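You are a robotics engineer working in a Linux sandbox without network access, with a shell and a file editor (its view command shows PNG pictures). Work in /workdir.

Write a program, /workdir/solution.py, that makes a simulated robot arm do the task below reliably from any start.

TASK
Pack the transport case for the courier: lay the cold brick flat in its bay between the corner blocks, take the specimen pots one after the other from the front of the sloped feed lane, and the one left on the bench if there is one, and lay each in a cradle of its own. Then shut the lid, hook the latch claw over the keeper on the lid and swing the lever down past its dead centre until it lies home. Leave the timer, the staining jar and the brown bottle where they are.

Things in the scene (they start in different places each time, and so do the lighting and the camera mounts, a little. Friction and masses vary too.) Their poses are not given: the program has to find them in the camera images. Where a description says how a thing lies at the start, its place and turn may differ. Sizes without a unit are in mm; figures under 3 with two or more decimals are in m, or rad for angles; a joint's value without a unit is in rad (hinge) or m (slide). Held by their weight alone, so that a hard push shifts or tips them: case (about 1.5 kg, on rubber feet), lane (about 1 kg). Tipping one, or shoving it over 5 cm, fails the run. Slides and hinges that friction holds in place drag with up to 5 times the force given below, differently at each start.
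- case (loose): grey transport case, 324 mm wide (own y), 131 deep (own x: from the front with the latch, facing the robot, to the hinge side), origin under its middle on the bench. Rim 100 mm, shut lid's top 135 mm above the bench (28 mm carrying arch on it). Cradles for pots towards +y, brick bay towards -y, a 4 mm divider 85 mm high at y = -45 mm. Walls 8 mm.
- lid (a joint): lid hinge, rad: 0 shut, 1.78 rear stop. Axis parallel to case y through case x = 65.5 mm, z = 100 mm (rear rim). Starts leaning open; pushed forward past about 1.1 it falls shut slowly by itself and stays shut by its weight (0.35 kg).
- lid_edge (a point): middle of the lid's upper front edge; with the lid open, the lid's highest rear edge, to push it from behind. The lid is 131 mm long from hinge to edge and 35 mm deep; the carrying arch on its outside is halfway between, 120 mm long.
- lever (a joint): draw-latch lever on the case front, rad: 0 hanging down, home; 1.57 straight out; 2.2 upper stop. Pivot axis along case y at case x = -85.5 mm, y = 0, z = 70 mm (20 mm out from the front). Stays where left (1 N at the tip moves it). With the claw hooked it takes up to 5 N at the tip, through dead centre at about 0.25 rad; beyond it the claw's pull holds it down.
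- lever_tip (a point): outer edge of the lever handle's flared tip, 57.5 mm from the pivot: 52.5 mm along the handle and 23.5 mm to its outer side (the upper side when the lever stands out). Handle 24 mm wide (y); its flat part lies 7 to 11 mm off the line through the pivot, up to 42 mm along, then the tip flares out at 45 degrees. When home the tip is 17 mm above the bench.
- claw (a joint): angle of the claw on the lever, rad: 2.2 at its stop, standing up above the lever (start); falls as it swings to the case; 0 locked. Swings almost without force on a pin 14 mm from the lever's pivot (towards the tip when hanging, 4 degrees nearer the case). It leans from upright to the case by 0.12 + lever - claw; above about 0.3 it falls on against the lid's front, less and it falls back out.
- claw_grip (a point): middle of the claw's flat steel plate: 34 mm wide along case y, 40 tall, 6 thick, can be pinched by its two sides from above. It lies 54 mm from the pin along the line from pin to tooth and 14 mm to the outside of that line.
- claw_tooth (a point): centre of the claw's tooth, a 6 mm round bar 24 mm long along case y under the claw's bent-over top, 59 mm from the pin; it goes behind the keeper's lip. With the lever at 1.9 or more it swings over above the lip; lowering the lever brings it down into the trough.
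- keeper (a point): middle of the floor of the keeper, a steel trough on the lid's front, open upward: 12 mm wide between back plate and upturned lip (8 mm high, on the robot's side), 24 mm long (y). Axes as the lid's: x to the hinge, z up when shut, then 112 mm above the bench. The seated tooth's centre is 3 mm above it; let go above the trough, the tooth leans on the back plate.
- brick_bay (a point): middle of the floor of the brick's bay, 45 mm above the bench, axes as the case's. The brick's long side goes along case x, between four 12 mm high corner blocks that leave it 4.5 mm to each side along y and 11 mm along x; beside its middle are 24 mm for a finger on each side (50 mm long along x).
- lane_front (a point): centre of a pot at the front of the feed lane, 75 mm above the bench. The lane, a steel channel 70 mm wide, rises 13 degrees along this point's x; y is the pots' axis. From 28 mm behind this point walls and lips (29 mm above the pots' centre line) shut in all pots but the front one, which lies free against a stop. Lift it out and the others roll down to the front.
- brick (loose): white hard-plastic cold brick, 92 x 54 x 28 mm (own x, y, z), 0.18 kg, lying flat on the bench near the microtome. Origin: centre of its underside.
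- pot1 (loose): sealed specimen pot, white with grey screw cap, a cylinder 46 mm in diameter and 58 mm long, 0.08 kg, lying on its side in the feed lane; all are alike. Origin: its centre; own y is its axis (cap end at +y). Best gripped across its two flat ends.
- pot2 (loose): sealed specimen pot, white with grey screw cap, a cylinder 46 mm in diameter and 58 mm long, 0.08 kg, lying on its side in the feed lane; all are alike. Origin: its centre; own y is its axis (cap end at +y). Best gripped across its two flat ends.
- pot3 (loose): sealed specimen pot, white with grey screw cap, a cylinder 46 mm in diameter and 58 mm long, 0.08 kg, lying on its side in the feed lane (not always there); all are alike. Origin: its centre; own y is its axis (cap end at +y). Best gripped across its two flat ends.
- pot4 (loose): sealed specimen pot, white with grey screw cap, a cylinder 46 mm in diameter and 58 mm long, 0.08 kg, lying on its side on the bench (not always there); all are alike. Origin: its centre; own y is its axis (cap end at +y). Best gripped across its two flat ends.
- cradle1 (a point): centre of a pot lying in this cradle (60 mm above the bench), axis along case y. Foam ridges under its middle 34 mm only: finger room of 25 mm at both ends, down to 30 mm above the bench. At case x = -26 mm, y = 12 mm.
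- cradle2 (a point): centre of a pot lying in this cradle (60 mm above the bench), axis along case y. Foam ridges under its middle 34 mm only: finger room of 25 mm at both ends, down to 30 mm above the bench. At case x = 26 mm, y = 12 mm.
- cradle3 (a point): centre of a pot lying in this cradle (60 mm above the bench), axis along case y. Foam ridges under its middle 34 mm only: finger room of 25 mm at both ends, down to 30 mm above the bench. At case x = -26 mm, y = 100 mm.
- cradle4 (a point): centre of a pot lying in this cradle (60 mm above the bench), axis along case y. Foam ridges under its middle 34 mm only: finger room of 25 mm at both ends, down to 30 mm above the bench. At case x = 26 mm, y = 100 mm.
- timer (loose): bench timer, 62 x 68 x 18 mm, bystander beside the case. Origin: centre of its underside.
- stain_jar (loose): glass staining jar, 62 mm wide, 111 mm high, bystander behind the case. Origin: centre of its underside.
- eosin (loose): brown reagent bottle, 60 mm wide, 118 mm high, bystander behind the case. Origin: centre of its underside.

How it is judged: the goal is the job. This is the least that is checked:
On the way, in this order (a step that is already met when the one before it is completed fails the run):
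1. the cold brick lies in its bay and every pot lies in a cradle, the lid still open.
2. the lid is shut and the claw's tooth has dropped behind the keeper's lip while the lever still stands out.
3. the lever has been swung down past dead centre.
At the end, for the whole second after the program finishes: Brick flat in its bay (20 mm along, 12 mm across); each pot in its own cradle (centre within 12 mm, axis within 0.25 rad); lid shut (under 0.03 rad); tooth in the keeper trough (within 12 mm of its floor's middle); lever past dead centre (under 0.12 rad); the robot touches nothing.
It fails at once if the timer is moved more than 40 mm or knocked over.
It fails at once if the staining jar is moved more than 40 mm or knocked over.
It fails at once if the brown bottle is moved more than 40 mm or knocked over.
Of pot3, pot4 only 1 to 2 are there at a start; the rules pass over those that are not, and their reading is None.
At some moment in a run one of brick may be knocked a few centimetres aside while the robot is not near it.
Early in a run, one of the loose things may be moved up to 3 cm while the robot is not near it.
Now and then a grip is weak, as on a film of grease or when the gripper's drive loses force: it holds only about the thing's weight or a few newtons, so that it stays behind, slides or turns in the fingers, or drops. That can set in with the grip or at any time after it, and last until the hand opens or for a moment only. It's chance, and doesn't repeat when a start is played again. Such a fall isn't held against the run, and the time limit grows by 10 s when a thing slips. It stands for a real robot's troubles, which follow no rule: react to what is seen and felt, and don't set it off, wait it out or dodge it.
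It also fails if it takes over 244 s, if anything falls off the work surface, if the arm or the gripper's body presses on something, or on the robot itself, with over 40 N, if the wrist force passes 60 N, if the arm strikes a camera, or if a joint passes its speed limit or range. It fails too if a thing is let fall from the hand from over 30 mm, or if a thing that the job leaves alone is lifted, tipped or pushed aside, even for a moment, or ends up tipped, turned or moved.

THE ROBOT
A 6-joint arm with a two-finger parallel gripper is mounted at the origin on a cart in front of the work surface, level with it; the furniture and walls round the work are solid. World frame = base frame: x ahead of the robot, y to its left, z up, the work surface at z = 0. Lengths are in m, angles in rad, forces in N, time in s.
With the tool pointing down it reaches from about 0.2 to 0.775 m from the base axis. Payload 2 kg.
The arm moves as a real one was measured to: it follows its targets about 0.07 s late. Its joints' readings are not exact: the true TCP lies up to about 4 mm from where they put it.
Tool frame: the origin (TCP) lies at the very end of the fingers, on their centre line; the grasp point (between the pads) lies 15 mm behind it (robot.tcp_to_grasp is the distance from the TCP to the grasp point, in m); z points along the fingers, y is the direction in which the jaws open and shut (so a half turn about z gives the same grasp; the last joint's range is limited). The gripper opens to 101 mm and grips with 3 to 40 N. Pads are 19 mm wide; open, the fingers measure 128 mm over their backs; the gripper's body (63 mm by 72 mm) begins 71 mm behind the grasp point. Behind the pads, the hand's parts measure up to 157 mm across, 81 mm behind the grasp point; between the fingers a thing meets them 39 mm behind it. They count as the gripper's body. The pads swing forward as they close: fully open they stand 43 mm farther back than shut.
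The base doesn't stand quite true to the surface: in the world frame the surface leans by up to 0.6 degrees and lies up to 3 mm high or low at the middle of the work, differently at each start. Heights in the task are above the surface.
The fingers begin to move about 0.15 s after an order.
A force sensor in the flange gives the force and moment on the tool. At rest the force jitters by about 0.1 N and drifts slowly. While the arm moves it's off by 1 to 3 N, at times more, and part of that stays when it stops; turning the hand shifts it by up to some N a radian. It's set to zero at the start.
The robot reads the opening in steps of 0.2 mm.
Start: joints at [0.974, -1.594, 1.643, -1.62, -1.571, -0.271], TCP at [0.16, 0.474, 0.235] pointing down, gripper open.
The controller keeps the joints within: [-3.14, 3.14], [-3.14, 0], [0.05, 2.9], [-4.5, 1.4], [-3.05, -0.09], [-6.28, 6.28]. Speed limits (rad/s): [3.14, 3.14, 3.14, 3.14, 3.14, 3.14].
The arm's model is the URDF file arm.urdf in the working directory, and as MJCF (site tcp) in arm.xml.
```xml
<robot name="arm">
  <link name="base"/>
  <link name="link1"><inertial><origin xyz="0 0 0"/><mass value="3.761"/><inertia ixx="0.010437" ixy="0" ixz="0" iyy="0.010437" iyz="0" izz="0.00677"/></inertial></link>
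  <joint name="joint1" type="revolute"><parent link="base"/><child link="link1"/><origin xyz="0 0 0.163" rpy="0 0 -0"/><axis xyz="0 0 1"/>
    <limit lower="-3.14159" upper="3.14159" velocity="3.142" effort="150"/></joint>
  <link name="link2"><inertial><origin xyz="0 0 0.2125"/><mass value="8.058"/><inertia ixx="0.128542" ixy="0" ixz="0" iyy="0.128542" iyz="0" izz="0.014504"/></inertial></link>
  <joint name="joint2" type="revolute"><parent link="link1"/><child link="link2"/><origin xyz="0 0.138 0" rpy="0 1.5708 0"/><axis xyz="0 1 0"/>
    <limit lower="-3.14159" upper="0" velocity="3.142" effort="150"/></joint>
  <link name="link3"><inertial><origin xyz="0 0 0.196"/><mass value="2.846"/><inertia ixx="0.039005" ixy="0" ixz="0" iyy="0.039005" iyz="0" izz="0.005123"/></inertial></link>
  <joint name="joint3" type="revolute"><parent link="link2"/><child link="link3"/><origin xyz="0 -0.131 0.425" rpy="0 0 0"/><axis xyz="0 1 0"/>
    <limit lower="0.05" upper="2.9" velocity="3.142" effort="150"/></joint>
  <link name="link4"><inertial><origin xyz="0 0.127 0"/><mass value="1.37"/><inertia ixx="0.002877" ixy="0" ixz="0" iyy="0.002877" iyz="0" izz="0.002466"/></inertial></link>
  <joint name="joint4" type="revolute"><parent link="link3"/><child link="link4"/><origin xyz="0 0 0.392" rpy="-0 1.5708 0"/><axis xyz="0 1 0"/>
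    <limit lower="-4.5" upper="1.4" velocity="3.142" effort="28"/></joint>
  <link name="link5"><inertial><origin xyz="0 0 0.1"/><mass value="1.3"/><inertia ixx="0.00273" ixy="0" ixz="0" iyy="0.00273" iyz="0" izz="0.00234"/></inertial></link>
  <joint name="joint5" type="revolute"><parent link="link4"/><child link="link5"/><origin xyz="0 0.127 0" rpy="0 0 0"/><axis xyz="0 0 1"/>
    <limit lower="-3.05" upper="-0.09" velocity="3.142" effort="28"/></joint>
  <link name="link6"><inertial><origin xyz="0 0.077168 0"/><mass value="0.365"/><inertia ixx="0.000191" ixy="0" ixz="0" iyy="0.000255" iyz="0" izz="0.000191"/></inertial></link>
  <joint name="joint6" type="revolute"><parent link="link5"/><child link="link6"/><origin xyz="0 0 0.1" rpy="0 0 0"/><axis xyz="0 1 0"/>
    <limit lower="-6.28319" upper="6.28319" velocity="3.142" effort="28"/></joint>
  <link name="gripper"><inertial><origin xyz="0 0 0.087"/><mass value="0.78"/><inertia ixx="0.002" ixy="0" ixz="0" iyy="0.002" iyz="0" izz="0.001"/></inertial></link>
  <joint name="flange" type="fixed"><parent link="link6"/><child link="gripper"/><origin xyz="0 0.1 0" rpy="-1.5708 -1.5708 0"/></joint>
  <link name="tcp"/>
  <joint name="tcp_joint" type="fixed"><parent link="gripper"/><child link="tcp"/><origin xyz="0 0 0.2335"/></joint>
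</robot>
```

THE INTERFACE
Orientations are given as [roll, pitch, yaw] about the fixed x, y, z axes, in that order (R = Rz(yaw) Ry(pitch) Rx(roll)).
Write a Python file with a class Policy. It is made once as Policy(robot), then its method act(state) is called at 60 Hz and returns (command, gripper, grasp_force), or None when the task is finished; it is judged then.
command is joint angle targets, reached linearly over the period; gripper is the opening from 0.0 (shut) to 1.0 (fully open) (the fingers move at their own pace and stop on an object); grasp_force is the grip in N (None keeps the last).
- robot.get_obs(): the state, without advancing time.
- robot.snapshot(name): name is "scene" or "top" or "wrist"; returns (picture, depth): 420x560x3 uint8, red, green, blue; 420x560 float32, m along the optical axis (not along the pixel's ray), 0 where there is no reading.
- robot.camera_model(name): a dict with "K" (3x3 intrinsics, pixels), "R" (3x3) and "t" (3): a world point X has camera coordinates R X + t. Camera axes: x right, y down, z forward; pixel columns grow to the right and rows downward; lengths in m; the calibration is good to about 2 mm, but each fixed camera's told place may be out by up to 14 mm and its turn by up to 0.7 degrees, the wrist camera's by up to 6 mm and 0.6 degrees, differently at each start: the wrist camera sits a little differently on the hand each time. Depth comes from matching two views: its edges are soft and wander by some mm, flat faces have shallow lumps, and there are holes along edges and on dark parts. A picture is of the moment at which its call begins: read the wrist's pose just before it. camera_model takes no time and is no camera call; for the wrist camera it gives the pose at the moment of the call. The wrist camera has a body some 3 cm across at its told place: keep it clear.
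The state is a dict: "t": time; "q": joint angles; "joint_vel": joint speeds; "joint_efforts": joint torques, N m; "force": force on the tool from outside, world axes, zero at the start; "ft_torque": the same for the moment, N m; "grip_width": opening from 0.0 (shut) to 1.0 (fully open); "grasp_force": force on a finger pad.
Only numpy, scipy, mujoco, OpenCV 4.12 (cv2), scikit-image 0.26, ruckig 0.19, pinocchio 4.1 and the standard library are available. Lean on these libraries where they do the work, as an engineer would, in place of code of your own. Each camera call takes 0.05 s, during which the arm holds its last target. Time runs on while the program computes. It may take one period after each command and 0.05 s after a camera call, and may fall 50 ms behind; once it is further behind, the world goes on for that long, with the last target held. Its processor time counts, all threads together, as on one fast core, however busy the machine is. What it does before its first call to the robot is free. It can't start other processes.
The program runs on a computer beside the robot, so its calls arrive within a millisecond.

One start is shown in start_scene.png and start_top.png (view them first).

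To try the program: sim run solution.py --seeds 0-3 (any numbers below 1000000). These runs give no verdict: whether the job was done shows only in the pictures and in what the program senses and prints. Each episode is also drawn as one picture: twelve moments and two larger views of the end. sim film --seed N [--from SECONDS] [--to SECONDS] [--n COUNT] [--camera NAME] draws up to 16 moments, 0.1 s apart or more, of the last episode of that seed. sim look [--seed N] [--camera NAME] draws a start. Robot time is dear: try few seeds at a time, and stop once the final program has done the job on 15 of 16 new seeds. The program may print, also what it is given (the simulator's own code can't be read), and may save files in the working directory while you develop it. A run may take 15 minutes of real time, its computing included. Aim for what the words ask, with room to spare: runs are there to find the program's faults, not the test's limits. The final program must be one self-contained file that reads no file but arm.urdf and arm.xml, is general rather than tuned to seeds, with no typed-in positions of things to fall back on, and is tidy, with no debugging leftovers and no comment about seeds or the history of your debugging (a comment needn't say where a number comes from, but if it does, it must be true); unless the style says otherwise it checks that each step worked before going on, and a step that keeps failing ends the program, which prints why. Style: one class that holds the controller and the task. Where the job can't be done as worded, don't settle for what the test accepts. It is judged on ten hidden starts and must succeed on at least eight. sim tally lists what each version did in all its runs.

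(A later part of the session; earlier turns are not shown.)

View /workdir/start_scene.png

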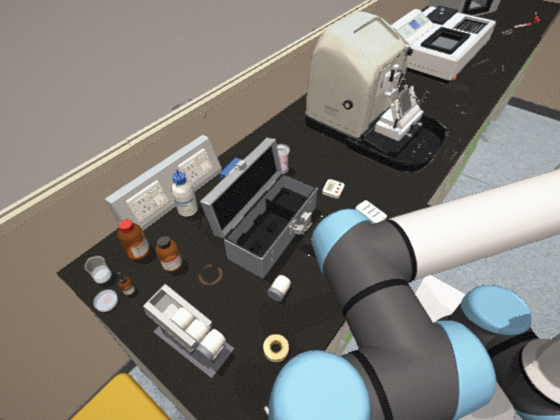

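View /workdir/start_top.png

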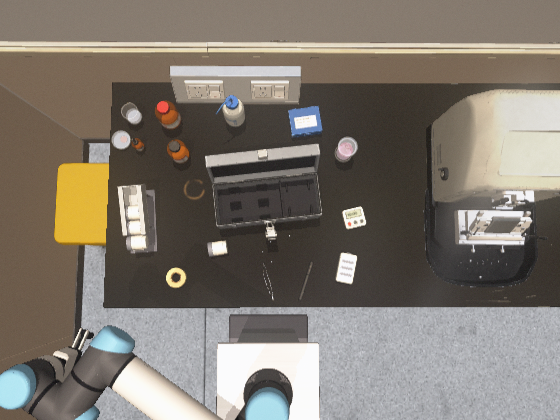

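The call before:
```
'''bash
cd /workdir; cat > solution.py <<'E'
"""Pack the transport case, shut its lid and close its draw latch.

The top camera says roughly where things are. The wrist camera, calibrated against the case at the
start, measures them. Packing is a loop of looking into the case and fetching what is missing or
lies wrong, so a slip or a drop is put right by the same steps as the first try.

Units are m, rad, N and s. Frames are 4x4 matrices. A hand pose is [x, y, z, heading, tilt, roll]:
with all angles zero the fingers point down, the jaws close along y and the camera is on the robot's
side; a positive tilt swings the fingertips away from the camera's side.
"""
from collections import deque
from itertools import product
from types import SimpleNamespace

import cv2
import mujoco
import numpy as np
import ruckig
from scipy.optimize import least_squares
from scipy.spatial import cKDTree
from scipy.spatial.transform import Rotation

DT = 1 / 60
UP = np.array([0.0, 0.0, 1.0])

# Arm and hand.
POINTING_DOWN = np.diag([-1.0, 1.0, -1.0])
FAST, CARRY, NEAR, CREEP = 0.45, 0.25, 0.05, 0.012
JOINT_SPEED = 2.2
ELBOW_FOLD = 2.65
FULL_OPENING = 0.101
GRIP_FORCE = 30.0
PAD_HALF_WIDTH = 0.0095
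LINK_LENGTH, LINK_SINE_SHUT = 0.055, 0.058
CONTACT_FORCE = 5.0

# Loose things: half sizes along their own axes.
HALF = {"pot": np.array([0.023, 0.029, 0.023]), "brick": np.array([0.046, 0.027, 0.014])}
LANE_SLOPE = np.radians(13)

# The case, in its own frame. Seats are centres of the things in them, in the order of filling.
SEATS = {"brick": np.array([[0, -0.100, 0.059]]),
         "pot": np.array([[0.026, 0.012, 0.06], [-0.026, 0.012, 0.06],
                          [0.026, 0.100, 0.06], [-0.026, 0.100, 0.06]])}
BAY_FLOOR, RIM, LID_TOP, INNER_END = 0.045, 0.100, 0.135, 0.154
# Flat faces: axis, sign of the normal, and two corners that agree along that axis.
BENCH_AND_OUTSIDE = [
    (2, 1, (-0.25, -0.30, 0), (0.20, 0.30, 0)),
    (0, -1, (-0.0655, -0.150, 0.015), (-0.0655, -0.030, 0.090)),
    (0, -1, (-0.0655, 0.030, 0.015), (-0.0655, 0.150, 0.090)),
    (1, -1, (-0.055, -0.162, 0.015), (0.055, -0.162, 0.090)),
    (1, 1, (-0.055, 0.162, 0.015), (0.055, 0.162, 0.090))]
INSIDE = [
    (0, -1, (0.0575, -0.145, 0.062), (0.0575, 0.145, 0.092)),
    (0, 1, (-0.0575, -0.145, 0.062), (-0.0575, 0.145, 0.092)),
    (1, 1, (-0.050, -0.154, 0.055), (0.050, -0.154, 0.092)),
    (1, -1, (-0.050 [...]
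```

```text
0.11952567100524902 [[ 0.9923  0.1237  0.      0.5732]
 [-0.1237  0.9923  0.      0.0381]
 [ 0.     -0.      1.      0.    ]
 [ 0.      0.      0.      1.    ]] namespace(front=array([0.4668, 0.3575, 0.075 ]), direction=array([0.9945, 0.1049, 0.    ])) {'brick': [array([ 0.4191, -0.2755,  0.0147]), array([ 0.5589, -0.2642,  0.0108]), array([0.4325, 0.1338, 0.0259])], 'pot': [array([0.4668, 0.3575, 0.075 ]), array([0.4325, 0.1338, 0.0259])]}
0.06330275535583496
0.2360835075378418
[[ 0.9933  0.1151 -0.0017  0.562 ]
 [-0.1152  0.9933 -0.0064  0.0411]
 [ 0.001   0.0065  1.      0.0083]
 [ 0.      0.      0.      1.    ]]
[[ 0.9999  0.0047  0.0113 -0.0044]
 [-0.0047  1.     -0.0037 -0.0017]
 [-0.0113  0.0037  0.9999 -0.0002]
 [ 0.      0.      0.      1.    ]]
[0.9926 0.9926 0.9892]
lane [-1.5381 -0.9904 -1.1646] [ 0.0021  0.0025 -0.005 ] 0.03
   det 0.15
      pot [0.459  0.348  0.0826] [-0.2363  0.9707  0.0429] 0.82 0.06 True (array([0.4588, 0.3486, 0.0683, 0.2388, 0.    , 0.0429]), np.float64(0.076), True) 0.03
      pot [0.5025 0.3624 0.0953] [-0.191   0.9718  0.1386] 0.69 0.09 True (array([ 0.4994,  0.3638,  0.0814,  0.2221, -0.198 ,  0.1419]), np.float64(0.076), True) 0.03
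      pot [0.5471 0.3645 0.1033] [-0.2103  0.9776 -0.0054] 0.66 0.01 False (array([ 0.5471,  0.3644,  0.0889,  0.2119, -0.    , -0.0054]), np.float64(0.076), True) 0.03
      pot [0.6156 0.368  0.0677] [-0.2243 -0.0642  0.9724] 0.75 0.0 False (array([ 0.6058,  0.3757,  0.0554, -0.3395, -0.7663,  0.2334]), np.float64(0.064), False) 0.13
lane2 [ 0.6431 -0.4445 -1.4105] [ 0.0022  0.0013 -0.0004] 0.03
   det 0.14
      pot [0.4592 0.3496 0.0824] [-0.2182  0.9746  0.0493] 0.91 0.02 True (array([0.4591, 0.3503, 0.0681, 0.2203, 0.    , 0.0494]), np.float64(0.076), True) 0.03
      pot [0.5035 0.3583 0.0929] [-0.2517  0.9675  0.0255] 0.66 0.0 True (array([0.5034, 0.3587, 0.0786, 0.2546, 0.    , 0.0255]), np.float64(0.076), True) 0.03
pot [-0.2612  0.0454 -1.2226] [ 0.0004  0.0012 -0.002 ] 0.03
   det 0.14
      pot [0.424  0.1354 0.0286] [-0.3688  0.9282  0.0486] 0.9 0.03 False (array([ 0.4211,  0.135 ,  0.0146,  0.388 , -0.1998,  0.0496]), np.float64(0.067), True) 0.06
      pot [0.4603 0.3467 0.082 ] [-0.2451  0.9687  0.0398] 0.83 0.04 True (array([0.4602, 0.3473, 0.0677, 0.2478, 0.    , 0.0398]), np.float64(0.076), True) 0.03
      pot [0.5047 0.3549 0.0928] [-0.25    0.9677  0.032 ] 0.79 0.01 True (array([0.5046, 0.3553, 0.0785, 0.2528, 0.    , 0.032 ]), np.float64(0.076), True) 0.03
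caseA [-0.0264 -0.0371 -0.2035] [0.0001 0.0003 0.0011] 0.04
   det 0.06
      pot [0.4243 0.1335 0.0292] [-0.3758  0.9255  0.0471] 0.91 0.04 False (array([ 0.4214,  0.133 ,  0.0152,  0.3953, -0.1998,  0.0481]), np.float64(0.067), True) 0.11
caseC [0.0616 0.0101 0.0888] [ 0.0005 -0.0006 -0.001 ] 0.04
   det 0.1
      pot [0.5597 0.0847 0.0205] [-0.3157 -0.9489 -0.0009] 0.56 0.0 False None 0.49
      pot [0.4233 0.1335 0.0294] [ 0.3597 -0.9318 -0.0481] 0.88 0.05 False (array([ 0.4204,  0.1331,  0.0154,  0.3782, -0.1998,  0.0491]), np.float64(0.067), True) 0.08
caseB [ 0.0421 -0.0106  0.1528] [-0.0003 -0.0002 -0.0022] 0.03
   det 0.06
      pot [0.5594 0.1144 0.0211] [-0.0273 -0.9995 -0.0152] 0.6 0.0 False None 0.43
      pot [0.4236 0.1313 0.0293] [ 0.3525 -0.9349 -0.0405] 0.72 0.1 False (array([ 0.4207,  0.1308,  0.0153,  0.3688, -0.1998,  0.0414]), np.float64(0.067), True) 0.11
caseA2 [ 0.4037 -0.0884 -0.5874] [ 0.0001  0.001  -0.0004] 0.03
   det 0.06
      pot [0.4249 0.1324 0.0291] [-0.3475  0.9368  0.0408] 0.85 0.02 False (array([ 0.4221,  0.132 ,  0.0151,  0.3634, -0.1998,  0.0416]), np.float64(0.067), True) 0.13
latch [ 0.4158  0.4006 -1.3459] [ 0.0005  0.0012 -0.0012] 0.02
   det 0.08
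      pot [0.4256 0.1329 0.0285] [-0.3673  0.9288  0.0497] 0.83 0.07 False (array([ 0.4227,  0.1325,  0.0145,  0.3867, -0.1997,  0.0507]), np.float64(0.067), True) 0.14
namespace(lid_shut=False, lever=np.float64(2.199999999999999), lean=np.float64(-1.3322676295501878e-15), tooth=array([-0.0974,  0.1364]))
latchside [-0.0575  0.643  -0.9114] [-0.0009 -0.0018 -0.0028] 0.03
   det 0.03
      pot [0.4236 0.134  0.0285] [-0.371   0.9276  0.0446] 0.77 0.03 False (array([ 0.4207,  0.1335,  0.0145,  0.3895, -0.1998,  0.0455]), np.float64(0.067), True) 0.07
latchfront [-0.4501 -3.2425 -2.718 ] [ 0.0009  0.0008 -0.0011] 0.03
   det 0.03
      pot [0.4254 0.1345 0.0281] [-0.4122  0.9111  0.0077] 0.88 0.05 False (array([ 0.4227,  0.1334,  0.0141,  0.4265, -0.2   ,  0.0078]), np.float64(0.076), True) 0.04
namespace(lid_shut=False, lever=np.float64(2.0199999999999987), lean=np.float64(-1.3322676295501878e-15), tooth=array([-0.0985,  0.1342]))
up [ 0.1682  0.0926 -1.3279] [ 0.0001  0.0012 -0.0028] 0.03
   det 0.07
      pot [0.4256 0.1337 0.0287] [-0.3637  0.9298  0.056 ] 0.82 0.07 False (array([ 0.4226,  0.1334,  0.0147,  0.3842, -0.1997,  0.0572]), np.float64(0.067), True) 0.11
namespace(lid_shut=False, lever=np.float64(2.199999999999999), lean=np.float64(-1.3322676295501878e-15), tooth=array([-0.0974,  0.1364]))
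brick [ 1.5382 -0.1894 -1.3099] [-0.0002  0.0018 -0.0054] 0.02
   det 0.09
      brick [ 0.4153 -0.2774  0.019 ] [0.0742 0.9972 0.0095] 0.87 0.09 False (array([ 0.4153, -0.2773,  0.0081, -0.0743, -0.    ,  0.0095]), np.float64(0.072), np.True_) 0.02
0.049875631408104595 0.00997021622712081
-0.050606832960244125 0.008770979203924483
0.02935871175033515 0.010140315059021713
-0.029244323255852342 0.009336670740030618
```

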